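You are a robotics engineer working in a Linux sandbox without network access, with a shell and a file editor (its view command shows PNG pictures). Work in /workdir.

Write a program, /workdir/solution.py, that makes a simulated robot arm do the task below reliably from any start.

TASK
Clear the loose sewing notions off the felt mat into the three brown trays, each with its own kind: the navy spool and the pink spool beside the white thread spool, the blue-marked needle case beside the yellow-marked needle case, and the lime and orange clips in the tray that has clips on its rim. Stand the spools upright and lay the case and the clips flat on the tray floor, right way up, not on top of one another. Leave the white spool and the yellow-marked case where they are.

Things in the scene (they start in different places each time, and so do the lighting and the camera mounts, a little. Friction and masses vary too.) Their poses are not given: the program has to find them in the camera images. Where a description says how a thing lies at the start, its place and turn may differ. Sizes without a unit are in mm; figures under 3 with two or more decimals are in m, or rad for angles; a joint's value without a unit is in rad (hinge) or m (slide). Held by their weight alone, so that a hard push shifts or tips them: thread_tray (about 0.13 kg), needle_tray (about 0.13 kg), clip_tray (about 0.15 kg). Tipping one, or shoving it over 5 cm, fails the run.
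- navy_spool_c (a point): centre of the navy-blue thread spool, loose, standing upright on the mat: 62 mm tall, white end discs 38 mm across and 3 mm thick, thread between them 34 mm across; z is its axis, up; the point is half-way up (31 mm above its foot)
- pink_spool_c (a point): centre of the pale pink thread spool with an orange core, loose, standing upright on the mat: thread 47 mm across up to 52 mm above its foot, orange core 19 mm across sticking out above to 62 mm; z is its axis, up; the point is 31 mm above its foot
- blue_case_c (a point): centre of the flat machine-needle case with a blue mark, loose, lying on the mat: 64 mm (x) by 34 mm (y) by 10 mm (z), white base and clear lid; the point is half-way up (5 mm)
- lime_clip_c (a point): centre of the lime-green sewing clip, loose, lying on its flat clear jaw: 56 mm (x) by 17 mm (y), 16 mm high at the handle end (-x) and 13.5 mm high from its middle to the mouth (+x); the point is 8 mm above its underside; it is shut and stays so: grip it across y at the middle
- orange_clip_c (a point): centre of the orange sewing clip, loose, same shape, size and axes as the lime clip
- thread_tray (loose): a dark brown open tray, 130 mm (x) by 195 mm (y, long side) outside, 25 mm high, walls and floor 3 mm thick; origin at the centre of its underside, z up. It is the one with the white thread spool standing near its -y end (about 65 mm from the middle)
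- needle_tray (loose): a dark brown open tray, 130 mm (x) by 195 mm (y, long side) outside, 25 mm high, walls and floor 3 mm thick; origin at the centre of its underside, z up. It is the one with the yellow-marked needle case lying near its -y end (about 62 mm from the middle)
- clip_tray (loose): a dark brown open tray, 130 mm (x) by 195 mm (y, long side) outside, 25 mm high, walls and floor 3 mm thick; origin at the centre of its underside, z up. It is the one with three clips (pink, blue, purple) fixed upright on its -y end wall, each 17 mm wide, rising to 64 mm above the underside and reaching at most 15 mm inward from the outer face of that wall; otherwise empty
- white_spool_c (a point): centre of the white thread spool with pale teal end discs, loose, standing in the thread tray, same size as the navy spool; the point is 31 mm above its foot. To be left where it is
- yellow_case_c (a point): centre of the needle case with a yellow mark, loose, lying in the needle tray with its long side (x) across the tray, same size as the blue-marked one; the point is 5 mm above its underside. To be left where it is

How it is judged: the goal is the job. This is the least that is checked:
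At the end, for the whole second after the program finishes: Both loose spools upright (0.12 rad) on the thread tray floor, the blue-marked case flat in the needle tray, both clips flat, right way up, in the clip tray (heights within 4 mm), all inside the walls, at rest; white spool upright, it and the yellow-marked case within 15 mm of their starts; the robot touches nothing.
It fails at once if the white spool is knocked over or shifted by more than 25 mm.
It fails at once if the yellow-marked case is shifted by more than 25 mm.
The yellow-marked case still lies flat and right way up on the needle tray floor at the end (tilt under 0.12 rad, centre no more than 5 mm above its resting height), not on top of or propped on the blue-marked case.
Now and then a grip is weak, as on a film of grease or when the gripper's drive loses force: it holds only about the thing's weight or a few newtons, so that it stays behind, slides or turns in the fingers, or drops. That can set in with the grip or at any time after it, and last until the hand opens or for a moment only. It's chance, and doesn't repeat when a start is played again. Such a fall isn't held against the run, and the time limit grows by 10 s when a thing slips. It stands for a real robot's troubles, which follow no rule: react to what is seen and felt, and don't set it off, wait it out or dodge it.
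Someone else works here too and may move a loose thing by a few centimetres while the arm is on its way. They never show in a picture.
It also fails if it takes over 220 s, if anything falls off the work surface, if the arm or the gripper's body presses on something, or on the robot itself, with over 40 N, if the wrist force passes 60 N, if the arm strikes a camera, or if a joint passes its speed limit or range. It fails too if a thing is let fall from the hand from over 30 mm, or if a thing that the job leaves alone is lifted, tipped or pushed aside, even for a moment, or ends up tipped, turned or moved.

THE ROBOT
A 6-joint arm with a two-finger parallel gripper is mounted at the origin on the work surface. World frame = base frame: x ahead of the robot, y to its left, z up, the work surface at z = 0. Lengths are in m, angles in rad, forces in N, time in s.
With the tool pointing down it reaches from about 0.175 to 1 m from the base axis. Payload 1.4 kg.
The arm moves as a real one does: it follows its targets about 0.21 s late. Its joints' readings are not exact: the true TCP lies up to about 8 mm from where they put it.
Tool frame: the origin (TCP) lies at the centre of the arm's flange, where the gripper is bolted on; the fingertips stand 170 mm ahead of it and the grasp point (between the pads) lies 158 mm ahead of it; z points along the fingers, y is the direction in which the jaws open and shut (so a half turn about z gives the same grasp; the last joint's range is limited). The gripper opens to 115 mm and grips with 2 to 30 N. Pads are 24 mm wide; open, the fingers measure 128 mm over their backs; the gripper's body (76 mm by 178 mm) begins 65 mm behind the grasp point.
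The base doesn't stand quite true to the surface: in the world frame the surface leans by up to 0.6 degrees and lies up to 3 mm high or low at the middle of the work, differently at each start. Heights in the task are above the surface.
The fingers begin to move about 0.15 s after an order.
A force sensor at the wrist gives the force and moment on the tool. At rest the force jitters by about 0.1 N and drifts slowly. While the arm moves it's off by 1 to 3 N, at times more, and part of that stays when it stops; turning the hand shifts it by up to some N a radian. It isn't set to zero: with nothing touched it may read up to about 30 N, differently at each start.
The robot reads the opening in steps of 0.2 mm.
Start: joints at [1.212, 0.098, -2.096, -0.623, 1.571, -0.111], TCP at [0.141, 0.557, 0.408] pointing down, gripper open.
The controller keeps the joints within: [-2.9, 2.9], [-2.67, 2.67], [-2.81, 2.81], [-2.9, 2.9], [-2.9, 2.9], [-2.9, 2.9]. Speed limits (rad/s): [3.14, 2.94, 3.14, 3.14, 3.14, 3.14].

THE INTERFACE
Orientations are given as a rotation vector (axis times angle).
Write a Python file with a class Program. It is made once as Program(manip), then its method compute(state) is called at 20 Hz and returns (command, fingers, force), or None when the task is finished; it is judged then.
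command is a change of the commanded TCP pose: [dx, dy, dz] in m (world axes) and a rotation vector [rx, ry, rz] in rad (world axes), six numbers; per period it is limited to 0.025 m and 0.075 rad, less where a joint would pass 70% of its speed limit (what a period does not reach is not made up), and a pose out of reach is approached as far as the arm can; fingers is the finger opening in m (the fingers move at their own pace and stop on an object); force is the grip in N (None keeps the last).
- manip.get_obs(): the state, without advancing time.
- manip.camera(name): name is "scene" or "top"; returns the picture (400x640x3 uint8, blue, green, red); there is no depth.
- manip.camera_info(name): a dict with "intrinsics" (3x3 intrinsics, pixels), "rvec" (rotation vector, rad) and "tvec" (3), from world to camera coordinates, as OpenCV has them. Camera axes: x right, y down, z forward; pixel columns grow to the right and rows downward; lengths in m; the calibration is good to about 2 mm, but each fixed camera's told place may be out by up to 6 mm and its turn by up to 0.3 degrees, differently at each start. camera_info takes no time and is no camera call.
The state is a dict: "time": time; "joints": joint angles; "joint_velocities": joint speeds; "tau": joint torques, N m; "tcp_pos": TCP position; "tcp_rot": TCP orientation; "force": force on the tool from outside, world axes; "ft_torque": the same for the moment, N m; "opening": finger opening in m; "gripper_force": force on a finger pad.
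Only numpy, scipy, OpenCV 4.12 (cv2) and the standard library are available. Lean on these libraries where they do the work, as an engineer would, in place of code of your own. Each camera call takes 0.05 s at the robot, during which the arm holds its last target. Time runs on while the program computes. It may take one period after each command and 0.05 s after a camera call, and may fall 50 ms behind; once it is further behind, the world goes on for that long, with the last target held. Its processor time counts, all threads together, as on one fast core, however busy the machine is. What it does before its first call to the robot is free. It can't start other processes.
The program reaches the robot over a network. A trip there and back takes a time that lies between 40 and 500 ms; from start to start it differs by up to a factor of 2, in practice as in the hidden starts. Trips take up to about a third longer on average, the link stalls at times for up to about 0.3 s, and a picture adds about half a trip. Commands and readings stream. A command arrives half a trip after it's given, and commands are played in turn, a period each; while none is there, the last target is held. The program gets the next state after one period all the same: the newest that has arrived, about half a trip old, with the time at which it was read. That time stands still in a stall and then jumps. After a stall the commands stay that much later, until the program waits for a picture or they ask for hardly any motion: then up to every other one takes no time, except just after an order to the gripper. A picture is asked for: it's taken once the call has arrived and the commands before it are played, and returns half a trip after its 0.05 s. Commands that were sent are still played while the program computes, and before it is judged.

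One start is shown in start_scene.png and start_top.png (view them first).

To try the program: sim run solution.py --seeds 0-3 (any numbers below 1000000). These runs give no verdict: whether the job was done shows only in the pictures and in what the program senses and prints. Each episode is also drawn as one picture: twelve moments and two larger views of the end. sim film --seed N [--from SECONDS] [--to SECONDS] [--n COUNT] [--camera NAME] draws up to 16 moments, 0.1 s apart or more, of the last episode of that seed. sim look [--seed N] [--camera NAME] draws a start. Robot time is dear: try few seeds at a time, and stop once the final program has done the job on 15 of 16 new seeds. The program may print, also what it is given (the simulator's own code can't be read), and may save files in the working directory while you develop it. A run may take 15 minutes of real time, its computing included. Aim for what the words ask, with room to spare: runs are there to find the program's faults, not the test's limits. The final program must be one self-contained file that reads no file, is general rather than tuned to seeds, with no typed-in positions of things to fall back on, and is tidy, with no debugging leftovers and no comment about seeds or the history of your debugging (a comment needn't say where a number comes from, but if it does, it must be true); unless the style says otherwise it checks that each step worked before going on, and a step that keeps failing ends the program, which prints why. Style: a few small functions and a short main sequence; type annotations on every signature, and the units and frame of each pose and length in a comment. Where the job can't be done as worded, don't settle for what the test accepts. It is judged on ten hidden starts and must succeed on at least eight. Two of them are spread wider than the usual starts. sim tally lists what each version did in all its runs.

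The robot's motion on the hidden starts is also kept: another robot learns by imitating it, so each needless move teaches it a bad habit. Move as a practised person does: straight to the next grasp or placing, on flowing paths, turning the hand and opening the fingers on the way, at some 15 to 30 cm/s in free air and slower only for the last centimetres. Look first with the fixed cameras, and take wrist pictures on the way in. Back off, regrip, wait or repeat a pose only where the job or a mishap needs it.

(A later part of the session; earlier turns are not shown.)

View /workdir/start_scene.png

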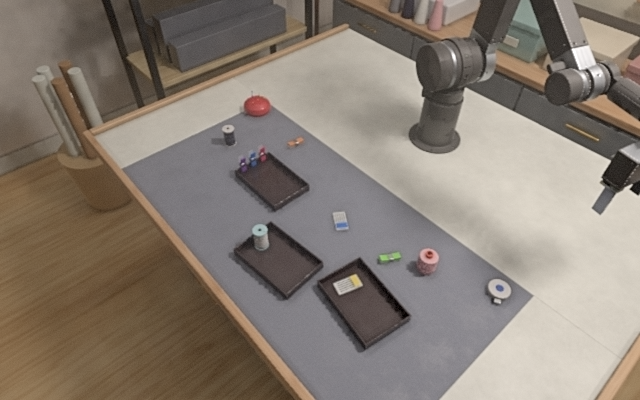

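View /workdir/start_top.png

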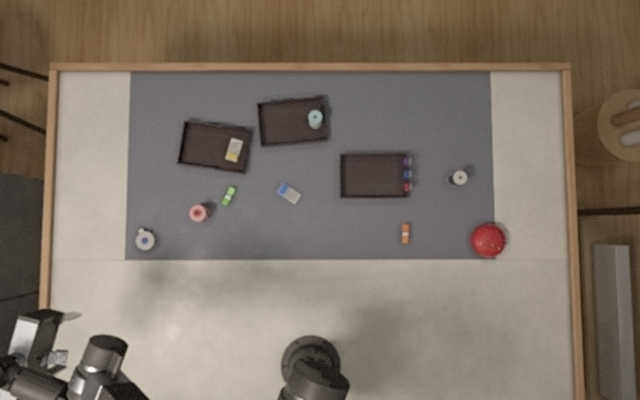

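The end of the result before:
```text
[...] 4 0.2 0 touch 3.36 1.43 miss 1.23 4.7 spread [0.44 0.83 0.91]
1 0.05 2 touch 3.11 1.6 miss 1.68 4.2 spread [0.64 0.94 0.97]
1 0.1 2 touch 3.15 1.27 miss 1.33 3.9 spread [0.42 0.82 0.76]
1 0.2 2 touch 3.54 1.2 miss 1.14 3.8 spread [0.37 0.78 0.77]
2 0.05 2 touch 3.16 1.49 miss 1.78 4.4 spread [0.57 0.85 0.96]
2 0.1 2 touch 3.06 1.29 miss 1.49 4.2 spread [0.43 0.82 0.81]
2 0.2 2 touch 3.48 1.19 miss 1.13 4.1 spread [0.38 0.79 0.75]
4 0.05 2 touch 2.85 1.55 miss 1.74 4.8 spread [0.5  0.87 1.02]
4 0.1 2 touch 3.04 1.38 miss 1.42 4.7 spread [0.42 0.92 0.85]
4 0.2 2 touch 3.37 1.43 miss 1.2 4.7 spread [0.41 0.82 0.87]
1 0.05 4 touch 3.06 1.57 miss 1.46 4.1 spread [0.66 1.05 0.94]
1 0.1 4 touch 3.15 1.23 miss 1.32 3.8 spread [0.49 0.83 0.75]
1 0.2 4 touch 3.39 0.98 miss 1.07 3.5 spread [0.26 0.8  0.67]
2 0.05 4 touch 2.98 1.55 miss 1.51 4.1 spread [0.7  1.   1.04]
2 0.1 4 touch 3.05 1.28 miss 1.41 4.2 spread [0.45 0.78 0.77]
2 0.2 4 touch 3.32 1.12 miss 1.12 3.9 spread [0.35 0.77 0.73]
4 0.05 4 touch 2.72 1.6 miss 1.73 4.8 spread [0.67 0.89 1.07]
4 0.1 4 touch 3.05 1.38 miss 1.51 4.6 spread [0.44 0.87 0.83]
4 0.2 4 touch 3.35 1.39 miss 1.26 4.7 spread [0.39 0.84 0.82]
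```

```bash
cd /workdir; cat > solution.py <<'E'
"""Sort the loose sewing notions into their trays.

Things are found by matching small rendered models against the two pictures. The cameras are
aligned to each other on the things, and the arm to the cameras on the edges of the gripper.

Units are m, rad, s and N unless a comment says mm or px. Poses are in the mat frame (the world
frame as the aligned cameras see it, with z = 0 on the mat) unless a comment says otherwise.
A hand pose is [x, y, z, yaw, pitch] of the point between the fingertips: yaw is the heading of
the tool's x axis, pitch the turn about the jaw axis (0: pointing down).
"""
from __future__ import annotations

from dataclasses import dataclass, replace
from itertools import permutations, product
from typing import Any, Callable, Generator, Iterable, Sequence

import cv2
import numpy as np
from scipy.ndimage import gaussian_filter1d
from scipy.optimize import least_squares
from scipy.spatial import cKDTree
from scipy.spatial.transform import Rotation

cv2.setNumThreads(1)

Array = np.ndarray
Colour = tuple[float, float, float]  # blue, green, red, as multiples of the mat's colour
Part = tuple[Array, Colour]  # corners of a convex piece (m, thing's frame) and its colour
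Command = tuple[Array, float, float]
Steps = Generator[Command, None, Any]

PERIOD = 0.05  # s
TOOL_LENGTH = 0.170  # m, flange to fingertips
AREA_CENTRE = np.array([0.52, 0.0])  # m, middle of the region that is searched
AREA_REACH = np.array([0.30, 0.58])  # m, its half sizes
TRAY_FLOOR = 0.003  # m, thickness
TRAY_INSIDE = np.array([0.062, 0.0945])  # m, half sizes, tray's frame
HOVER = 0.105  # m, fingertip height that clears everything on the mat
TIP_GAP = 0.003  # m, least height of the fingertips over the ground
JAW_GAP = 0.008  # m, between each open finger and the thing
DROP = 0.001  # m, height from which a thing is let go
ROOM = 0.018  # m, distance from other things that counts as ample
FAST, VERTICAL, SLOW = 0.28, 0.20, 0.035  # m/s
TURN_RATE = 1.1  # rad/s
GRIP = 12.0  # N
BUMP = 10.0  # N, upward force that counts as a contact
SEEN = 0.62  # match score (1 is perfect) that counts as a sighting
ATTEMPTS = 6  # per thing


class Failure(Exception):
    """A step that cannot be made to work."""


# ---------------------------------------------------------------- models of the things

def box(x: Sequence[float], y: Sequence[float], z: Sequence[float]) -> Array:
    """Every combination of the given coordinates (mm), as points in m."""
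    return np.array(list(product(x, y, z))) / 1000


def drum(diameter: float, z: Sequence[float]) -> Array:
    """Rings about the z axis (mm), as points in m."""
    angles = np.linspace(0, 2 * np.pi, 20, endpoint=False)
    return np.array([(diameter / 2 * np.cos(a), diameter / 2 * np.sin(a), h)
                     for a in angles for h in z]) / 1000


def span(half: float) -> Array:
    """Values from -half to half (mm), at most 6 mm apart."""
    return np.linspace(-half, half, int(half / 3) + 2)


def turn(axis: str, angle: float) -> Array:
    """Rotation matrix for an angle (rad) about one axis."""
    return Rotation.from_euler(axis, angle).as_matrix()


def wrap(angle: float, period: float = 2 * np.pi) -> float:
    """The equivalent angle (rad) nearest to zero."""
    return (angle + period / 2) % period - period / 2


@dataclass(frozen=True, eq=False)
class Kind:
    """Looks and shape of a thing, about its centre."""
    parts: list[Part]  # from bottom to top
    shell: Array  # m, points on its surface
    lies: tuple[Array, ...] = (np.eye(3),)  # rotations in which it can rest; the first is right
    symmetry: float = 2 * np.pi  # rad, turn after which it looks the same upright; 0 if round


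MAT, FLOOR, HOLE = (1.0, 1.0, 1.0), (0.45, 0.47, 0.55), (0.5, 0.5, 0.5)
SPOOL_LIES = (np.eye(3), turn("y", np.pi / 2))
FLAT_LIES = tuple(turn("x", k * np.pi / 2) for k in (0, 1, -1, 2))


def flanged_spool(disc: Colour, thread: Colour) -> Kind:
    shaded = tuple(0.7 * np.array(disc))
    return Kind([(drum(38, (-31, -28)), shaded), (drum(34, (-28, 28)), thread),
                 (drum(38, (28, 31)), disc), (drum(7, (31,)), HOLE)],
                np.vstack([drum(38, span(31)), drum(19, (31,))]), SPOOL_LIES, 0.0)


def needle_case(mark: Colour) -> Kind:
    return Kind([(box((-32, 32), (-17, 17), (-5, 2)), (1.42, 1.45, 1.45)),
                 (box((-29, -11), (-15, 15), (5,)), mark)],
                box(span(32), span(17), (-5, 5)), FLAT_LIES)


def sewing_clip(colour: Colour) -> Kind:
    return Kind([(box((-28, 28), (-8.5, 8.5), (2.5, 6)), colour),
                 (box((-4, 4), (-7, 7), (5, 6)), (1.3, 1.35, 1.35))],
                box(span(28), span(8.5), (-8, 0, 8)), FLAT_LIES, np.pi)


TRAY = Kind([(box((-65, 65), (-97.5, 97.5), (-12.5, 12.5)), FLOOR)],
            np.vstack([box((-63.5, 63.5), span(96), span(12.5)),
                       box(span(63.5), (-96, 96), span(12.5))]), symmetry=np.pi)
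RIM_CLIPS = box(span(48), (-103, -93, -82.5), span(21) + 30.5)  # m, tray's frame
KINDS = {
    "pincushion": Kind([(drum(92, (-25, 0)), (0.35, 0.35, 1.15))],
                       np.vstack([drum(d, span(25)) for d in (96, 64, 32)]), symmetry=0.0),
    "tape measure": Kind([(drum(54, (-9, 9)), (1.55, 1.55, 1.55)), (drum(18, (9,)), (1.1, 0.7, 0.5))],
                         np.vstack([drum(d, span(9)) for d in (76, 54, 27)]), symmetry=0.0),
    "white spool": flanged_spool((1.55, 1.6, 1.35), (0.95, 0.95, 0.95)),
    "yellow case": needle_case((0.85, 1.48, 1.62)),
    "pink spool": Kind([(drum(47, (-31, 21)), (0.85, 0.85, 1.15)), (drum(47, (20,)), (1.28, 1.3, 1.65)),
                        (drum(19, (21, 31)), (0.68, 0.75, 1.3)), (drum(8, (31,)), (0.3, 0.3, 0.7))],
                       np.vstack([drum(47, span(26) - 5), drum(19, (21, 31))]), SPOOL_LIES, 0.0),
    "navy spool": flanged_spool((1.65, 1.65, 1.65), (0.48, 0.44, 0.44)),
    "blue case": needle_case((1.45, 1.0, 0.72)),
    "lime clip": sewing_clip((0.82, 1.45, 1.08)),
    "orange clip": sewing_clip((0.78, 1.12, 1.62)),
}
HOME = {"pink spool": "thread tray", "navy spool": "thread tray", "blue case": "needle tray",
        "lime clip": "clip tray", "orange clip": "clip tray"}


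@dataclass(frozen=True, eq=False)
class Thing:
    """A thing at rest."""
    kind: Kind
    xy: Array  # m, centre
    yaw: float = 0.0  # rad
    lie: int = 0  # index into kind.lies
    ground: float = 0.0  # m, height of what it rests on
    score: float = 0.0  # how well it matched the picture

    @property
    def rotation(self) -> Array:
        return turn("z", self.yaw) @ self.kind.lies[self.lie]

    @property
    def centre(self) -> Array:
        return np.array([*self.xy, self.ground - (self.kind.shell @ self.kind.lies[self.lie][2]).min()])

    @property
    def round(self) -> bool:
        return self.kind.symmetry == 0 and self.lie == 0

    def place(self, points: Array) -> Array:
        """Points (m) from the thing's frame into the mat frame."""
        return points @ self.rotation.T + self.centre

    def width(self, yaw: float) -> float:
        """Its size (m) between the jaws of a hand with this yaw (rad)."""
        return float(np.ptp(self.place(self.kind.shell) @ turn("z", yaw)[:, 1]))


def inside(tray: Thing, xy: Array) -> bool:
    """Whether a point (m) lies between the tray's walls."""
    return bool(np.all(abs((xy - tray.xy) @ tray.rotation[:2, :2]) < TRAY_INSIDE))


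# ---------------------------------------------------------------- finding things in pictures

@dataclass(frozen=True)
class Camera:
    matrix: Array  # direction in the mat frame -> homogeneous pixel
    eye: Array  # m

    def project(self, points: Array) -> Array:
        """Pixels of points (m)."""
        image = (points - self.eye) @ self.matrix.T
        return image[..., :2] / image[..., 2:]

    def ray(self, pixel: Array) -> Array:
        direction = np.linalg.solve(self.matrix, [*pixel, 1])
        return direction / np.linalg.norm(direction)

    def unproject(self, pixel: Array, z: float) -> Array:
        """The xy (m) at which a pixel's ray has height z (m)."""
        direction = self.ray(pixel)
        return (self.eye + direction * (z - self.eye[2]) / direction[2])[:2]

    def corrected(self, error: Array, plane: Array) -> Camera:
        """Turned by error[:3] (rad), shifted by error[3:] (m), and with z counted from a plane."""
        shear = np.array([[1, 0, 0], [0, 1, 0], [plane[1], plane[2], 1]])
        eye = self.eye + error[3:]
        return Camera(self.matrix @ cv2.Rodrigues(error[:3])[0] @ shear,
                      eye - [0, 0, plane_height(plane, eye[:2])])


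def plane_height(plane: Array, xy: Array) -> float:
    """World height (m) at xy (m) of a plane: height at AREA_CENTRE (m), slope in x, slope in y."""
    return plane[0] + (xy - AREA_CENTRE) @ plane[1:]


def blur(image: Array, sigma: float) -> Array:
    return cv2.GaussianBlur(image, (0, 0), sigma)


def colours(image: Array) -> Array:
    """Local contrast and two hue channels, all little changed by soft shadows."""
    mix = np.array([[0.4, 0.9, 0.7], [0, -1.6, 1.6], [1.4, -0.7, -0.7]], np.float32)
    channels = blur(cv2.transform(np.log(image + 0.25), mix), 0.7)
    channels[..., 0] -= blur(channels[..., 0], 3)
    return channels


def brown_edges(image: Array) -> Array:
    """Outlines of reddish areas: the trays without their shadows."""
    image = blur(image, 0.8)
    redness = 10 * np.clip(image[..., 2] / (image.mean(axis=2) + 1e-3) - 1, 0, 0.06)
    return (blur(redness, 1) - blur(redness, 4))[..., None]


class View:
    """A picture, scaled to the mat's colour, and the camera that took it."""

    def __init__(self, camera: Camera, picture: Array) -> None:
        self.camera = camera
        grid = AREA_CENTRE + 0.8 * AREA_REACH * np.mgrid[-1:1:25j, -1:1:25j].reshape(2, -1).T
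        pixels = camera.project(np.pad(grid, ((0, 0), (0, 1)))).astype(int)
        columns, rows = np.clip(pixels, 0, (picture.shape[1] - 1, picture.shape[0] - 1)).T
        self.image = (picture / np.median(picture[rows, columns], axis=0)).astype(np.float32)
        self.filtered: dict[Callable, Array] = {}

    def features(self, method: Callable[[Array], Array]) -> Array:
        if method not in self.filtered:
            self.filtered[method] = method(self.image)
        return self.filtered[method]

    def erase(self, thing: Thing) -> None:
        """Blank out a known thing, so that it isn't taken for another."""
        outline = np.rint(self.camera.project(thing.place(thing.kind.shell))).astype(np.int32)
        method = brown_edges if thing.kind is TRAY else colours
        cv2.fillConvexPoly(self.features(method), cv2.convexHull(outline), 0)


def render(camera: Camera, thing: Thing) -> tuple[Array, Array, Array]:
    """A patch showing the thing, the share of each pixel it covers, and the patch's corner (px)."""
    from_above = (camera.eye - thing.centre) @ thing.rotation[:, 2] > 0
    parts = thing.kind.parts[::1 if from_above else -1]
    outlines = [camera.project(thing.place(corners)) for corners, _ in parts]
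    corner = np.floor(np.vstack(outlines).min(axis=0)).astype(int) - 7
    size = np.ceil(np.vstack(outlines).max(axis=0)).astype(int) + 8 - corner
    fine = np.empty((4 * size[1], 4 * size[0], 4), np.float32)
    fine[:] = (*(FLOOR if thing.ground else MAT), 0)
    for outline, (_, colour) in zip(outlines, parts):
        fixed_point = np.rint(((outline - corner + 0.5) * 4 - 0.5) * 16).astype(np.int32)
        cv2.fillConvexPoly(fine, cv2.convexHull(fixed_point), (*colour, 1), shift=4)
    patch = blur(cv2.resize(fine, tuple(size), interpolation=cv2.INTER_AREA), 0.7)
    grey = patch[..., :3].mean(axis=2, keepdims=True)
    return grey + blur(patch[..., :3] - grey, 0.9), patch[..., 3], corner


def vertex(before: float, at: float, after: float) -> float:
    """Where, in steps from the middle sample, the parabola through three samples peaks."""
    return float(np.clip(0.5 * (after - before) / max(2 * at - before - after, 1e-6), -1, 1))


def match(view: View, thing: Thing, reach: float | Array) -> Thing:
    """The thing shifted by up to reach (m) to where it fits the picture best."""
    patch, cover, corner = render(view.camera, thing)
    method = brown_edges if thing.kind is TRAY else colours
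    template = method(patch)
    weight = np.minimum(10 * blur(abs(template[..., 0]) if thing.kind is TRAY else cover, 2.2), 1)
    pixel = view.camera.project(thing.centre)
    limits = np.pad(np.array(list(product((-1, 1), repeat=2))) * reach, ((0, 0), (0, 1)))
    shifts = view.camera.project(thing.centre + limits) - pixel
    low = np.maximum(corner + np.floor(shifts.min(axis=0)).astype(int), 0)
    high = np.maximum(corner + weight.shape[::-1] + np.ceil(shifts.max(axis=0)).astype(int), 0)
    window = view.features(method)[low[1]:high[1], low[0]:high[0]]
    if np.any(np.less(window.shape[:2], weight.shape)):
        return replace(thing, score=0.0)
    weighted = template * weight[..., None]
    energy = cv2.matchTemplate(np.einsum("ijk,ijk->ij", window, window), weight, cv2.TM_CCORR)
    scores = 2 * cv2.matchTemplate(window, weighted, cv2.TM_CCORR) / (energy + (weighted * template).sum())
    _, score, _, (x, y) = cv2.minMaxLoc(scores)
    scores = np.pad(scores, 1, mode="reflect")
    peak = np.array([x + vertex(*scores[y + 1, x:x + 3]), y + vertex(*scores[y:y + 3, x + 1])])
    return replace(thing, xy=view.camera.unproject(pixel + low + peak - corner, thing.centre[2]), score=score)


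def best(things: Iterable[Thing]) -> Thing:
    return max(things, key=lambda thing: thing.score)


def refine(view: View, thing: Thing, reach: float = 0.01) -> Thing:
    """Polish the place (by up to reach, m) and yaw of a thing that is roughly known."""
    thing = match(view, thing, reach)
    for step in () if thing.round else (0.15, 0.06):  # rad
        scores = [match(view, replace(thing, yaw=thing.yaw + k * step), 0.006).score for k in (-1, 0, 1)]
        thing = replace(thing, yaw=thing.yaw + step * vertex(*scores))
    return match(view, thing, 0.006)


def locate(view: View, thing: Thing, reach: float | Array) -> Thing:
    """Find a thing, turned any way, within reach (m) of where it is."""
    period = thing.kind.symmetry if thing.lie == 0 else 2 * np.pi
    yaws = [0.0] if thing.round else np.arange(0, period - 0.01, np.pi / (18 if thing.kind is TRAY else 8))
    return refine(view, best(match(view, replace(thing, yaw=yaw), reach) for yaw in yaws))


def find_trays(top: View) -> dict[str, Thing]:
    """The three trays, told apart by what they hold, with -y at the end that holds it."""
    ends = []
    for _ in range(3):
        tray = locate(top, Thing(TRAY, AREA_CENTRE), AREA_REACH)
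        top.erase(tray)
        ends += [tray, replace(tray, yaw=tray.yaw + np.pi)]
    found = {}
    for name, resident in (("needle tray", "yellow case"), ("thread tray", "white spool")):
        guesses = [Thing(KINDS[resident], end.place(np.array([0, -0.063, 0]))[:2], ground=TRAY_FLOOR)
                   for end in ends]
        found[name], found[resident] = max(zip(ends, (locate(top, guess, 0.035) for guess in guesses)),
                                           key=lambda pair: pair[1].score)
        ends = [end for end in ends if end.xy is not found[name].xy]

    def hue_spread(end: Thing) -> float:
        columns, rows = np.rint(top.camera.project(end.place(RIM_CLIPS))).astype(int).T
        return top.features(colours)[rows, columns, 1:].var(axis=0).sum()

    found["clip tray"] = replace(max(ends, key=hue_spread), kind=CLIP_TRAY)
    return found


CLIP_TRAY = replace(TRAY, shell=np.vstack([TRAY.shell, RIM_CLIPS]))


def survey(top: View) -> dict[str, Thing]:
    """Everything on the mat at the start."""
    things = find_trays(top)
    for name, kind in KINDS.items():
        if name not in things:
            things[name] = locate(top, Thing(kind, AREA_CENTRE), AREA_REACH)
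        if things[name].score > SEEN - 0.15:
            top.erase(things[name])
        elif name in ("pincushion", "tape measure"):
            del things[name]
        else:
            raise Failure(f"cannot find the {name}")
    return things


def align(top: Camera, scene: Camera, pixels: Array, heights: Array) -> tuple[Camera, Camera, Array]:
    """Both cameras and the mat's plane, adjusted to points seen at pixels[point, camera] (px)
    that lie at known heights (m) over the mat."""
    spread = np.array(2 * (3 * [0.003] + 3 * [0.0035]) + [0.003, 0.006, 0.006])  # rad and m, expected errors
    start = np.array([top.unproject(pixel, z) for pixel, z in zip(pixels[:, 0], heights)])

    def model(x: Array) -> tuple[Camera, Camera, Array]:
        error = x[:15] * spread
        return top.corrected(error[:6], error[12:]), scene.corrected(error[6:12], error[12:]), error[12:]

    def misfit(x: Array) -> Array:
        points = np.c_[start + x[15:].reshape(-1, 2) / 1000, heights]
        projected = np.stack([camera.project(points) for camera in model(x)[:2]], axis=1)
        return np.r_[x[:15], (projected - pixels).ravel() / 0.2]

    return model(least_squares(misfit, np.zeros(15 + start.size), loss="soft_l1", f_scale=2, ftol=1e-4).x)


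def hand_edges(eye: Array) -> tuple[Array, Array]:
    """Both ends (m, tool frame) of short pieces of the hand's edges that face an eye (m, tool frame)."""
    # mm, fitted to pictures: the body's half sizes, top and bottom, its end plates, the wrist's cap
    x, y, top, bottom, plate, cap_radius, cap = 19.8, 88.5, 1.6, 74.9, 83.0, 22.5, -81.5
    lines = []
    for a in (-1, 1):
        side, end = 1000 * eye[0] * a > x, 1000 * eye[1] * a > y
        lines += [((-x, a * plate, top), (x, a * plate, top)),
                  ((-x, a * y, bottom if end else top), (x, a * y, bottom if end else top))]
        lines += [((a * x, -y, bottom), (a * x, y, bottom))] if side else []
        for b in (-1, 1):
            lines += [((a * x, b * 28, top), (a * x, b * y, top))]
            lines += [((a * x, b * y, top), (a * x, b * y, bottom))] if side or 1000 * eye[1] * b > y else []
    pieces = np.linspace(*np.array(lines).transpose(1, 0, 2), 9) / 1000
    ring = drum(2 * cap_radius, (cap,))
    return (np.vstack([pieces[:-1].reshape(-1, 3), ring]),
            np.vstack([pieces[1:].reshape(-1, 3), np.roll(ring, 1, axis=0)]))


def hand_ray(view: View, flange: Array, rotation: Array) -> Array:
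    """Direction from the camera to the flange, which is expected at flange (m)."""
    log = np.log(view.image + 0.18)
    layers = blur(log.mean(axis=2), 0.6), 4 * blur(log[..., 2] - log[..., 0], 1.0)
    slopes = np.dstack([cv2.Sobel(layer, -1, *order) / 8 for layer in layers for order in ((1, 0), (0, 1))])
    first, last = (view.camera.project(ends @ rotation.T + flange)
                   for ends in hand_edges((view.camera.eye - flange) @ rotation))
    length = np.linalg.norm(last - first, axis=1)
    normal = (last - first)[:, ::-1] * (1, -1) / length[:, None]
    shift = np.zeros(2)
    for step, count in ((0.7, 13), (0.2, 4), (0.05, 4)):  # px
        shifts = shift + step * np.mgrid[-count:count + 1, -count:count + 1].reshape(2, -1).T
        samples = cv2.remap(slopes, ((first + last) / 2 + shifts[:, None]).astype(np.float32), None, cv2.INTER_CUBIC)
        strength = np.hypot((samples[..., :2] * normal).sum(axis=2), (samples[..., 2:] * normal).sum(axis=2))
        shift = shifts[np.argmax(np.tanh(strength / 0.2) @ length)]
    return view.camera.ray(view.camera.project(flange) + shift)


def find_flange(views: Sequence[View], flange: Array, rotation: Array) -> Array | None:
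    """Where (m) both cameras see the flange; None if they disagree."""
    across = [np.eye(3) - np.outer(ray, ray) for ray in (hand_ray(view, flange, rotation) for view in views)]
    point = np.linalg.solve(sum(across), sum(a @ view.camera.eye for a, view in zip(across, views)))
    return point if np.linalg.norm(across[0] @ (point - views[0].camera.eye)) < 0.0025 else None


# ---------------------------------------------------------------- choosing poses

def hand_rotation(pose: Array) -> Array:
    return turn("z", pose[3]) @ turn("y", pose[4]) @ np.diag([1.0, -1.0, -1.0])


def hand_points(pose: Array, opening: float) -> Array:
    """Points (m) on the fingers, opened to opening (m), and on the underside of the body."""
    middle = 500 * opening + 3.5  # mm
    local = np.vstack([box((-12, 0, 12), (-middle, middle), (0, -12, -30, -55)),
                       box((-20, 20), np.linspace(-89, 89, 9), (-88,)), box((-62, -40), (-14, 14), (-80,))])
    return local @ hand_rotation(pose).T + pose[:3]


def room(obstacles: cKDTree, points: Array) -> float:
    """Least distance (m) from the points (m) to an obstacle, up to ROOM."""
    return min(ROOM, obstacles.query(points, distance_upper_bound=ROOM)[0].min())


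def nearest_yaw(yaw: float, previous: float, xy: Array, period: float = np.pi) -> float:
    """The equivalent of yaw (rad) nearest to the previous one that the last joint allows at xy (m)."""
    options = previous + wrap(yaw - previous, period) + period * np.arange(-2, 3)
    allowed = options[abs(options - np.arctan2(xy[1], xy[0])) < 2.3]
    return allowed[np.argmin(abs(allowed - previous))] if len(allowed) else np.inf


def plan_grasp(thing: Thing, obstacles: cKDTree, previous: float, liked: float) -> tuple[Array, float]:
    """Hand pose that grips an upright thing, and the room (m) it has.
    previous (rad) is the hand's yaw before, liked (rad) the yaw it would best have."""
    if thing.round:
        options = [(liked + k * np.pi / 12, 0.0) for k in range(12)]
    else:
        options = [(thing.yaw, 0.0), (thing.yaw + np.pi / 2, 0.010)]  # yaw (rad), handicap (m)
    rated = []
    for yaw, handicap in options:
        height = thing.ground + (0.016 if thing.round else TIP_GAP)
        pose = np.array([*thing.xy, height, nearest_yaw(yaw, previous, thing.xy), 0.0])
        space = room(obstacles, hand_points(pose, thing.width(yaw) + 2 * JAW_GAP))
        rated.append((min(space, 0.014) - handicap - 0.002 * abs(wrap(yaw - liked, np.pi)), pose, space))
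    return max(rated, key=lambda entry: entry[0])[1:]


def plan_placing(thing: Thing, grasp: Array, tray: Thing, obstacles: cKDTree) -> tuple[Array, Thing]:
    """Hand pose that sets a gripped thing down in the tray next to its kind, and the thing there."""
    opening = thing.width(grasp[3]) + 2 * JAW_GAP
    across = tray.yaw + grasp[3] - thing.yaw
    options = [(grasp[3], 0.0), (tray.yaw, 0.001)] if thing.round else [(across, 0.0), (across + np.pi / 2, 0.006)]
    rated = []
    for yaw, handicap in options:  # rad, m
        pose = np.array([0, 0, grasp[2] - thing.ground + TRAY_FLOOR + DROP, nearest_yaw(yaw, grasp[3], tray.xy), 0])
        placed = replace(thing, xy=np.zeros(2), yaw=thing.yaw + pose[3] - grasp[3], ground=TRAY_FLOOR)
        shell = placed.place(thing.kind.shell)
        points = np.vstack([hand_points(pose, opening), shell[shell[:, 2] < 0.01]])
        for spot in box(np.arange(-30, 31, 10), np.arange(-50, 71, 6), (0,)):  # tray's frame
            xy = tray.place(spot)[:2]
            merit = room(obstacles, points + [*xy, 0]) - handicap - 0.05 * abs(spot[0]) - 0.03 * spot[1]
            rated.append((merit, pose + [*xy, 0, 0, 0], replace(placed, xy=xy)))
    return max(rated, key=lambda entry: entry[0])[1:]


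def carry_lift(obstacles: cKDTree, start: Array, end: Array) -> float:
    """Height (m) at which a load passes over all that stands between two points (m)."""
    points, way = obstacles.data, end[:2] - start[:2]
    along = np.clip((points[:, :2] - start[:2]) @ way / max(way @ way, 1e-9), 0, 1)
    near = np.linalg.norm(points[:, :2] - start[:2] - along[:, None] * way, axis=1) < 0.052
    return points[near, 2].max(initial=0.015) + 0.022


def next_thing(names: Sequence[str], things: dict[str, Thing], start: Array) -> list[str]:
    """The names in the order that makes the shortest trip from start (m)."""
    def empty_travel(order: Sequence[str]) -> float:
        origins = [start[:2]] + [things[HOME[name]].xy for name in order]
        return sum(np.linalg.norm(things[name].xy - origin) for name, origin in zip(order, origins))

    return list(min(permutations(names), key=empty_travel))


# ---------------------------------------------------------------- moving the arm

class Arm:
    """Turns hand poses in the mat frame into a stream of commands."""

    def __init__(self, state: dict[str, Any]) -> None:
        self.state = state
        self.opening = float(state["opening"])  # m, as ordered
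        self.plane = np.zeros(3)  # the mat in the world frame, see plane_height
        self.sightings: list[tuple[Array, Array]] = []  # m: xy, and seen minus read position there
        self.target = self.read_pose()  # last hand pose ordered, in the arm's own frame

    def read_pose(self) -> Array:
        """The hand pose as read, in the arm's own frame."""
        rotation = Rotation.from_rotvec(self.state["tcp_rot"]).as_matrix()
        yaw = np.arctan2(rotation[0, 1], -rotation[1, 1])
        return np.array([*(self.state["tcp_pos"] + TOOL_LENGTH * rotation[:, 2]), yaw, np.arcsin(-rotation[2, 0])])

    def offset(self, xy: Array) -> Array:
        """What to add to a hand pose near xy (m) to get from the arm's frame to the mat frame."""
        shift = np.zeros(3)
        if self.sightings:
            places, shifts = map(np.array, zip(*self.sightings))
            shift = np.average(shifts, axis=0, weights=1 / (0.04 + ((places - xy) ** 2).sum(axis=1)))
        return np.array([*shift[:2], shift[2] - plane_height(self.plane, xy), 0, 0])

    @property
    def pose(self) -> Array:
        return self.target + self.offset(self.target[:2])

    def step(self, target: Array) -> Command:
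        """The command that leads to a hand pose in the arm's own frame."""
        old, new = hand_rotation(self.target), hand_rotation(target)
        shift = target[:3] - self.target[:3] - TOOL_LENGTH * (new[:, 2] - old[:, 2])
        self.target = target
        return np.r_[shift, Rotation.from_matrix(new @ old.T).as_rotvec()], self.opening, GRIP

    def wait(self, seconds: float, until: Callable[[], bool] = lambda: False) -> Steps:
        """Hold still; returns whether the condition came true in time."""
        for _ in range(round(seconds / PERIOD)):
            if until():
                return True
            yield self.step(self.target)
        return until()

    def move(self, legs: Sequence[tuple[Array, float]], stop: Callable[[], bool] = lambda: False) -> Steps:
        """Pass through (hand pose, speed in m/s) pairs with rounded corners; returns False if
        the stop condition cut the move short."""
        poses = np.array([self.target] + [pose - self.offset(pose[:2]) for pose, _ in legs])
        durations = [max(np.linalg.norm(change[:3]) / speed, abs(change[3]) / TURN_RATE,
                         abs(change[4]) / (0.6 * TURN_RATE), 1e-3)
                     for change, (_, speed) in zip(np.diff(poses, axis=0), legs)]
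        times = np.cumsum([0.0] + durations)
        ticks = np.arange(-5 * PERIOD, times[-1] + 6 * PERIOD, PERIOD)
        path = np.stack([np.interp(ticks, times, column) for column in poses.T], axis=1)
        velocity = np.zeros(5)
        for target in gaussian_filter1d(path, 2.5, axis=0, mode="nearest", radius=5)[1:]:
            if stop():
                for share in (0.75, 0.5, 0.25):
                    yield self.step(self.target + share * velocity * [1, 1, velocity[2] > 0, 1, 1])
                return False
            velocity = target - self.target
            yield self.step(target)
        return True

    def grip(self, width: float) -> Steps:
        """Close the fingers; returns whether they hold something of this width (m)."""
        self.opening = 0.0
        yield from self.wait(0.4)
        yield from self.wait(2.0, lambda: self.state["opening"] < width - 0.008 or (
            self.state["gripper_force"] > 0.7 * GRIP and self.state["opening"] < width + 0.008))
        return abs(self.state["opening"] - width) < 0.006 and self.state["gripper_force"] > 0.5 * GRIP

    def release(self, opening: float) -> Steps:
        """Open the fingers to opening (m), once the arm has caught up."""
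        yield from self.wait(0.1)
        self.opening = opening
        yield from self.wait(0.25)

    def bump_sensor(self) -> Callable[[], bool]:
        """A test for being pushed up harder than now."""
        rest = self.state["force"][2]
        return lambda: self.state["force"][2] - rest > BUMP

    def back_off(self) -> Steps:
        """Take the pressure off after a contact."""
        yield self.step(np.array([*self.target[:2], self.read_pose()[2] + 0.002, *self.target[3:]]))
        yield from self.wait(0.4)


def at_height(pose: Array, z: float) -> Array:
    """The hand pose moved to height z (m)."""
    return np.array([pose[0], pose[1], z, pose[3], pose[4]])


def descent(pose: Array) -> list[tuple[Array, float]]:
    """Legs that come straight down to a hand pose, slowly at the end."""
    return [(at_height(pose, pose[2] + 0.008), VERTICAL), (pose, SLOW)]


# ---------------------------------------------------------------- the job

class Program:
    def __init__(self, manip: Any) -> None:
        self.manip = manip
        self.arm = Arm(manip.get_obs())
        self.cameras: dict[str, Camera] = {}
        self.things: dict[str, Thing] = {}
        self.placed: set[str] = set()  # set down in their trays
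        self.checked: set[str] = set()  # and seen to lie well there
        self.steps = self.run()

    def compute(self, state: dict[str, Any]) -> Command | None:
        self.arm.state = state
        try:
            return next(self.steps, None)
        except Failure as failure:
            print(f"Giving up: {failure}.")
            return None

    def run(self) -> Steps:
        """The main sequence."""
        self.first_look()
        attempts = dict.fromkeys(HOME, 0)
        while len(self.checked) < len(HOME):
            if len(self.placed) == len(HOME):
                yield from self.final_check()
                continue
            name = self.choose()
            attempts[name] += 1
            if attempts[name] > ATTEMPTS:
                raise Failure(f"the {name} is not in its tray after {ATTEMPTS} attempts")
            if (yield from self.approach(name)):
                yield from self.transfer(name)
        print("All five things are in their trays.")

    # -- looking

    def view(self, camera: str) -> View:
        view = View(self.cameras[camera], self.manip.camera(camera))
        self.arm.state = self.manip.get_obs()
        return view

    def first_look(self) -> None:
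        """Find everything and align the cameras on it."""
        for name in ("top", "scene"):
            info = self.manip.camera_info(name)
            rotation = Rotation.from_rotvec(np.ravel(info["rvec"])).as_matrix()
            self.cameras[name] = Camera(info["intrinsics"] @ rotation, -rotation.T @ np.ravel(info["tvec"]))
        top, scene = self.view("top"), self.view("scene")
        things = survey(top)
        pairs = [(things[name], refine(scene, things[name], 0.03)) for name in (*HOME, "white spool", "yellow case")]
        pairs = [pair for pair in pairs if pair[1].score > SEEN - 0.15]
        if len(pairs) < 4:
            raise Failure("too few things show in both cameras to align them")
        pixels = np.array([(top.camera.project(a.centre), scene.camera.project(b.centre)) for a, b in pairs])
        self.cameras["top"], self.cameras["scene"], self.arm.plane = align(
            top.camera, scene.camera, pixels, np.array([a.centre[2] for a, _ in pairs]))
        for name, thing in things.items():
            xy = self.cameras["top"].unproject(top.camera.project(thing.centre), thing.centre[2])
            self.things[name] = replace(thing, xy=xy)

    def sight_hand(self, views: Sequence[View]) -> None:
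        """Note how far the resting hand is seen from where the arm reads it."""
        read = np.array(self.arm.state["tcp_pos"])
        expected = read + self.arm.offset(read[:2])[:3]
        seen = find_flange(views, expected, Rotation.from_rotvec(self.arm.state["tcp_rot"]).as_matrix())
        if seen is not None:
            self.arm.sightings.append((read[:2], seen - read + [0, 0, plane_height(self.arm.plane, read[:2])]))

    def obstacles(self, name: str) -> cKDTree:
        """Points (m) on everything but the named thing."""
        return cKDTree(np.vstack([thing.place(thing.kind.shell)
                                  for other, thing in self.things.items() if other != name]), balanced_tree=False)

    def grounded(self, thing: Thing) -> Thing:
        in_tray = any(inside(self.things[tray], thing.xy) for tray in HOME.values())
        return replace(thing, ground=TRAY_FLOOR if in_tray else 0.0)

    def track(self, name: str, view: View, reach: float) -> bool:
        """Update a thing from one picture; returns whether it shows, upright, within reach (m)."""
        old = self.things[name]
        new = match(view, old, reach)
        if new.score < SEEN or np.linalg.norm(new.xy - old.xy) > 0.003:
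            new = best(locate(view, replace(old, lie=lie), reach) for lie in range(len(old.kind.lies)))
        if new.score < SEEN or new.lie != old.lie:
            return False
        self.things[name] = self.grounded(new)
        return True

    def lies_well(self, name: str) -> bool:
        """Whether a thing is right way up in its tray, clear of the walls and its neighbours."""
        thing = self.things[name]
        return (thing.lie == 0 and inside(self.things[HOME[name]], thing.xy)
                and room(self.obstacles(name), thing.place(thing.kind.shell)) > 0.005)

    def check_placed(self, view: View) -> None:
        for name in sorted(self.placed - self.checked):
            if self.track(name, view, 0.012) and self.lies_well(name):
                self.checked.add(name)

    def search(self, names: Iterable[str]) -> Steps:
        """Draw the hand back out of the cameras' way and find things that may lie anywhere, anyhow."""
        here = self.arm.pose
        xy = np.array([0.2, np.copysign(max(abs(here[1]), 0.22), here[1])])
        aside = np.array([*xy, 0.16, nearest_yaw(0.0, here[3], xy), 0.0])
        yield from self.arm.move([(at_height(here, max(here[2], HOVER)), VERTICAL), (aside, FAST)])
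        top, scene = self.view("top"), self.view("scene")
        names = sorted(names)
        for other, thing in self.things.items():
            if other in KINDS and other not in names:
                top.erase(thing)
        for name in names:
            kind = KINDS[name]
            regions = [(AREA_CENTRE, 0.0, AREA_REACH)]
            regions += [(self.things[tray].xy, TRAY_FLOOR, 0.09) for tray in sorted(set(HOME.values()))]
            found = [refine(top, self.grounded(locate(top, Thing(kind, xy, 0.0, lie, ground), reach)))
                     for lie in range(len(kind.lies)) for xy, ground, reach in regions]
            thing = max(found, key=lambda guess: guess.score + match(scene, guess, 0.004).score)
            if thing.score < SEEN - 0.25:
                raise Failure(f"the {name} is lost from sight")
            self.things[name] = thing
            top.erase(thing)
        for name in names:
            for group in (self.placed, self.checked):
                (group.add if self.lies_well(name) else group.discard)(name)

    def viewpoint(self, pose: Array) -> Array:
        """A hand pose above the given one that doesn't hide the spot from the scene camera."""
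        away = pose[:2] - self.cameras["scene"].eye[:2]
        return np.array([*(pose[:2] + 0.025 * away / np.linalg.norm(away)), HOVER, pose[3], pose[4]])

    def final_check(self) -> Steps:
        here = self.arm.pose
        yield from self.arm.move([(at_height(here, 0.075), VERTICAL), (self.viewpoint(here) + [0, 0, 0.03, 0, 0], FAST)])
        for camera in ("scene", "top"):
            if self.placed - self.checked:
                self.check_placed(self.view(camera))
        if self.placed - self.checked:
            yield from self.search(self.placed - self.checked)

    # -- handling

    def grasp_for(self, name: str) -> tuple[Array, float]:
        thing = self.things[name]
        sight = self.cameras["scene"].eye[:2] - thing.xy
        return plan_grasp(thing, self.obstacles(name), self.arm.pose[3], np.arctan2(sight[1], sight[0]) - 0.4)

    def choose(self) -> str:
        """The next thing on the shortest trip that the fingers have room to take."""
        order = next_thing([name for name in HOME if name not in self.placed], self.things, self.arm.pose)
        return next((name for name in order if self.grasp_for(name)[1] > 0.007), order[0])

    def approach(self, name: str) -> Steps:
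        """Go over a thing and look at it again; returns whether it can be taken now."""
        arm = self.arm
        grasp, _ = self.grasp_for(name)
        hover = self.viewpoint(grasp)
        if arm.pose[2] < 0.08:
            legs = [(at_height(arm.pose, 0.095), VERTICAL), (hover, FAST)]
            motion = arm.move(legs)
        else:
            motion = arm.move([(hover, FAST)])
        for command in motion:
            if arm.pose[2] > 0.09:
                arm.opening = self.things[name].width(grasp[3]) + 2 * JAW_GAP
            yield command
        if all(np.linalg.norm(xy - hover[:2]) > 0.3 for xy, _ in arm.sightings):
            yield from arm.wait(0.25)
            views = [self.view("top"), self.view("scene")]
            self.sight_hand(views)
        else:
            views = [self.view("scene")]
        for view in views:
            self.check_placed(view)
        if not self.track(name, views[-1], 0.07):
            yield from self.search([name])
            return False
        return True

    def transfer(self, name: str) -> Steps:
        """Pick a thing up from the viewpoint above it and set it down in its tray."""
        arm, thing, obstacles = self.arm, self.things[name], self.obstacles(name)
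        grasp, _ = plan_grasp(thing, obstacles, arm.pose[3], arm.pose[3])
        width = thing.width(grasp[3])
        arm.opening = opening = width + 2 * JAW_GAP
        goal, placed = plan_placing(thing, grasp, self.things[HOME[name]], obstacles)
        above = at_height(grasp, 0.085 if thing.round else 0.06)
        if not (yield from arm.move([(above, VERTICAL), *descent(grasp)], arm.bump_sensor())):
            yield from arm.back_off()
        if not (yield from arm.grip(width)):
            print(f"No firm hold on the {name}.")
            yield from arm.release(opening)
            return
        held, bumped = arm.state["opening"], arm.bump_sensor()
        height = carry_lift(obstacles, grasp, goal) + grasp[2] - thing.ground

        def lost() -> bool:
            return arm.state["opening"] < held - 0.007

        legs = [(at_height(grasp, height), VERTICAL), (at_height(goal, height), FAST), *descent(goal)]
        if not (yield from arm.move(legs, lambda: lost() or bumped())) and not lost():
            yield from arm.back_off()
        if lost():
            print(f"The {name} slipped out of the fingers.")
            yield from self.search([name])
            return
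        yield from arm.release(opening)
        self.things[name] = placed
        self.placed.add(name)
E
cat > dbg_tail.py <<'E'


import pickle as _pk, time as _tm, os as _os
_P = Program
np.set_printoptions(precision=4, suppress=True, linewidth=200)
class Program(_P):
    def __init__(s, m):
        s.log=[]; s.pics=[]; s.ev=[]
        super().__init__(m); s.id=int(abs(s.arm.state['force'][0])*1e4)
    def say(s,*a):
        s.ev.append(' '.join(str(x) for x in ('%.1f'%s.arm.state['time'],*a)))
    def view(s,c):
        pic=s.manip.camera(c); s.arm.state=s.manip.get_obs()
        s.pics.append((s.arm.state['time'],c,pic,s.cameras[c].matrix,s.cameras[c].eye,s.arm.state)); return View(s.cameras[c],pic)
    def first_look(s):
        super().first_look(); s.say('first',{n:round(t.score,2) for n,t in s.things.items()},s.arm.plane)
    def sight_hand(s,v):
        n=len(s.arm.sightings); super().sight_hand(v); s.say('hand',s.arm.sightings[-1][1]*1000 if len(s.arm.sightings)>n else None, (s.arm.read_pose()-s.arm.target)[:3]*1000)
    def track(s,n,v,r,*a):
        o=s.things[n]; k=super().track(n,v,r,*a); t=s.things[n]
        s.say('track',n,'top' if v.camera is s.cameras['top'] else 'scene',r,k,round(t.score,2),((t.xy-o.xy)*1000).round(1),round(wrap(t.yaw-o.yaw,np.pi),2)); return k
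    def search(s,names,*a):
        names=list(names); s.say('SEARCH',names); r=yield from super().search(names,*a)
        for n in names: t=s.things[n]; s.say('  found',n,t.xy,'lie',t.lie,'yaw',round(t.yaw,2),t.ground,round(t.score,2),n in s.placed)
        return r
    def transfer(s,n,*a):
        s.say('transfer',n); r=yield from super().transfer(n,*a); s.say('  done',n,n in s.placed); return r
    def compute(s,st):
        t=_tm.process_time(); o=super().compute(st); t=_tm.process_time()-t
        s.log.append((st,s.arm.pose,s.arm.opening,t,s.arm.target))
        if o is None:
            s.say('end'); print('id',s.id)
            _pk.dump((s.log,s.pics,s.ev),open('data/r%d.pkl'%s.id,'wb')); open('data/r%d.txt'%s.id,'w').write('\n'.join(s.ev)+'\n')
        return o
E
cat > go.sh <<'E'
cd /workdir; cat solution.py dbg_tail.py $2 > dbg.py; sim run dbg.py --seeds $1 | tee last.txt
E
bash go.sh 0-1; for i in $(awk '/ id /{print $2}' last.txt); do cat data/r$i.txt; done
```

```text
seed 0: ran (44.34 s, 1.76 s of it while the program computed)
  peaks (forces smoothed over 0.04 s; joint_speed as a share of its limit): {'wrist_N': 11.33, 'joint_speed': 0.33}
  printed:
    All five things are in their trays.
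    id 55717
seed 1: ran (64.8 s, 3.95 s of it while the program computed)
  peaks (forces smoothed over 0.04 s; joint_speed as a share of its limit): {'wrist_N': 8.12, 'joint_speed': 0.48}
  printed:
    No firm hold on the blue case.
    No firm hold on the blue case.
    No firm hold on the blue case.
    No firm hold on the blue case.
    No firm hold on the blue case.
    Giving up: the blue case is not in its tray after 6 attempts.
    id 16006
seed 0 drawn, picture: /workdir/pics/film_24_0.png
seed 1 drawn, picture: /workdir/pics/film_24_1.png
2 run
0.6 first {'needle tray': 0.93, 'yellow case': 0.95, 'thread tray': 0.92, 'white spool': 0.93, 'clip tray': 0.8, 'pincushion': 0.96, 'pink spool': 0.95, 'navy spool': 0.81, 'blue case': 0.93, 'lime clip': 0.88, 'orange clip': 0.83} [0.0015 0.0029 0.0092]
4.8 hand [-2.6084 -0.8228 -6.497 ] [-0.1421  0.155   0.153 ]
4.8 track blue case scene 0.07 True 0.88 [-0.5 -0.4] 0.0
4.8 transfer blue case
10.6   done blue case True
13.3 hand [-0.7243  1.5193 -3.5655] [0.1893 0.0705 0.1529]
13.3 track blue case top 0.012 True 0.97 [-4.3  1.8] 0.01
13.3 track navy spool scene 0.07 True 0.89 [ 0.2 -0.4] 0.0
13.3 transfer navy spool
18.1   done navy spool True
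20.2 track navy spool scene 0.012 True 0.85 [1.3 1. ] 0.0
20.2 track orange clip scene 0.07 True 0.86 [0.  0.5] 0.0
20.2 transfer orange clip
26.1   done orange clip True
28.9 track orange clip scene 0.012 True 0.9 [0.7 1.5] 0.0
28.9 track lime clip scene 0.07 True 0.84 [-0.3  0.7] 0.0
28.9 transfer lime clip
33.5   done lime clip True
35.9 track lime clip scene 0.012 False 0.84 [0. 0.] 0.0
35.9 track pink spool scene 0.07 True 0.9 [0.1 0.9] 0.0
35.9 transfer pink spool
41.4   done pink spool True
42.8 track lime clip scene 0.012 True 0.88 [-2.8  1.9] 0.03
42.8 track pink spool scene 0.012 True 0.92 [-0.5  1.5] 0.0
42.8 end
1.1 first {'needle tray': 0.93, 'yellow case': 0.96, 'thread tray': 0.91, 'white spool': 0.91, 'clip tray': 0.79, 'pincushion': 0.96, 'tape measure': 0.78, 'pink spool': 0.94, 'navy spool': 0.88, 'blue case': 0.93, 'lime clip': 0.92, 'orange clip': 0.93} [-0.0007 -0.0033  0.0025]
5.5 hand [-1.6409  1.8374 -4.9731] [-0.0358  0.0863  0.1174]
5.5 track lime clip scene 0.07 True 0.69 [-0.4  0.1] 0.0
5.5 transfer lime clip
11.7   done lime clip True
15.3 hand [-0.1709  2.7755 -5.4048] [0.1085 0.0344 0.0982]
15.3 track lime clip top 0.012 True 0.95 [-6.  3.] 0.01
15.3 track orange clip scene 0.07 True 0.91 [-0.5  1.2] 0.0
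15.3 transfer orange clip
20.5   done orange clip True
22.7 track orange clip scene 0.012 True 0.93 [-1.   3.6] -0.05
22.7 track pink spool scene 0.07 True 0.9 [1.8 0.7] 0.0
22.7 transfer pink spool
27.5   done pink spool True
29.7 track pink spool scene 0.012 True 0.78 [-2.2  2.1] 0.0
29.7 track navy spool scene 0.07 True 0.85 [-0.1  0. ] 0.0
29.7 transfer navy spool
34.5   done navy spool True
36.8 track navy spool scene 0.012 False 0.85 [0. 0.] 0.0
36.8 track blue case scene 0.07 True 0.75 [-21.7 -33.4] 0.04
36.8 transfer blue case
39.4   done blue case False
41.1 track navy spool scene 0.012 False 0.85 [0. 0.] 0.0
41.1 track blue case scene 0.07 True 0.75 [-11.4  21.4] -0.46
41.1 transfer blue case
43.9   done blue case False
45.7 track navy spool scene 0.012 False 0.85 [0. 0.] 0.0
45.7 track blue case scene 0.07 True 0.76 [-2.6 24.4] -0.55
45.7 transfer blue case
48.6   done blue case False
50.3 track navy spool scene 0.012 False 0.85 [0. 0.] 0.0
50.3 track blue case scene 0.07 True 0.74 [  7.2 -16.5] 0.39
50.3 transfer blue case
53.1   done blue case False
54.9 track navy spool scene 0.012 False 0.85 [0. 0.] 0.0
54.9 track blue case scene 0.07 True 0.73 [-0.9 21.4] -0.4
54.9 transfer blue case
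57.6   done blue case False
59.4 track navy spool scene 0.012 False 0.85 [0. 0.] 0.0
59.4 track blue case scene 0.07 False 0.73 [0. 0.] 0.0
59.4 SEARCH ['blue case']
62.1   found blue case [ 0.4315 -0.0902] lie 0 yaw 5.94 0.0 0.93 False
62.1 end
```

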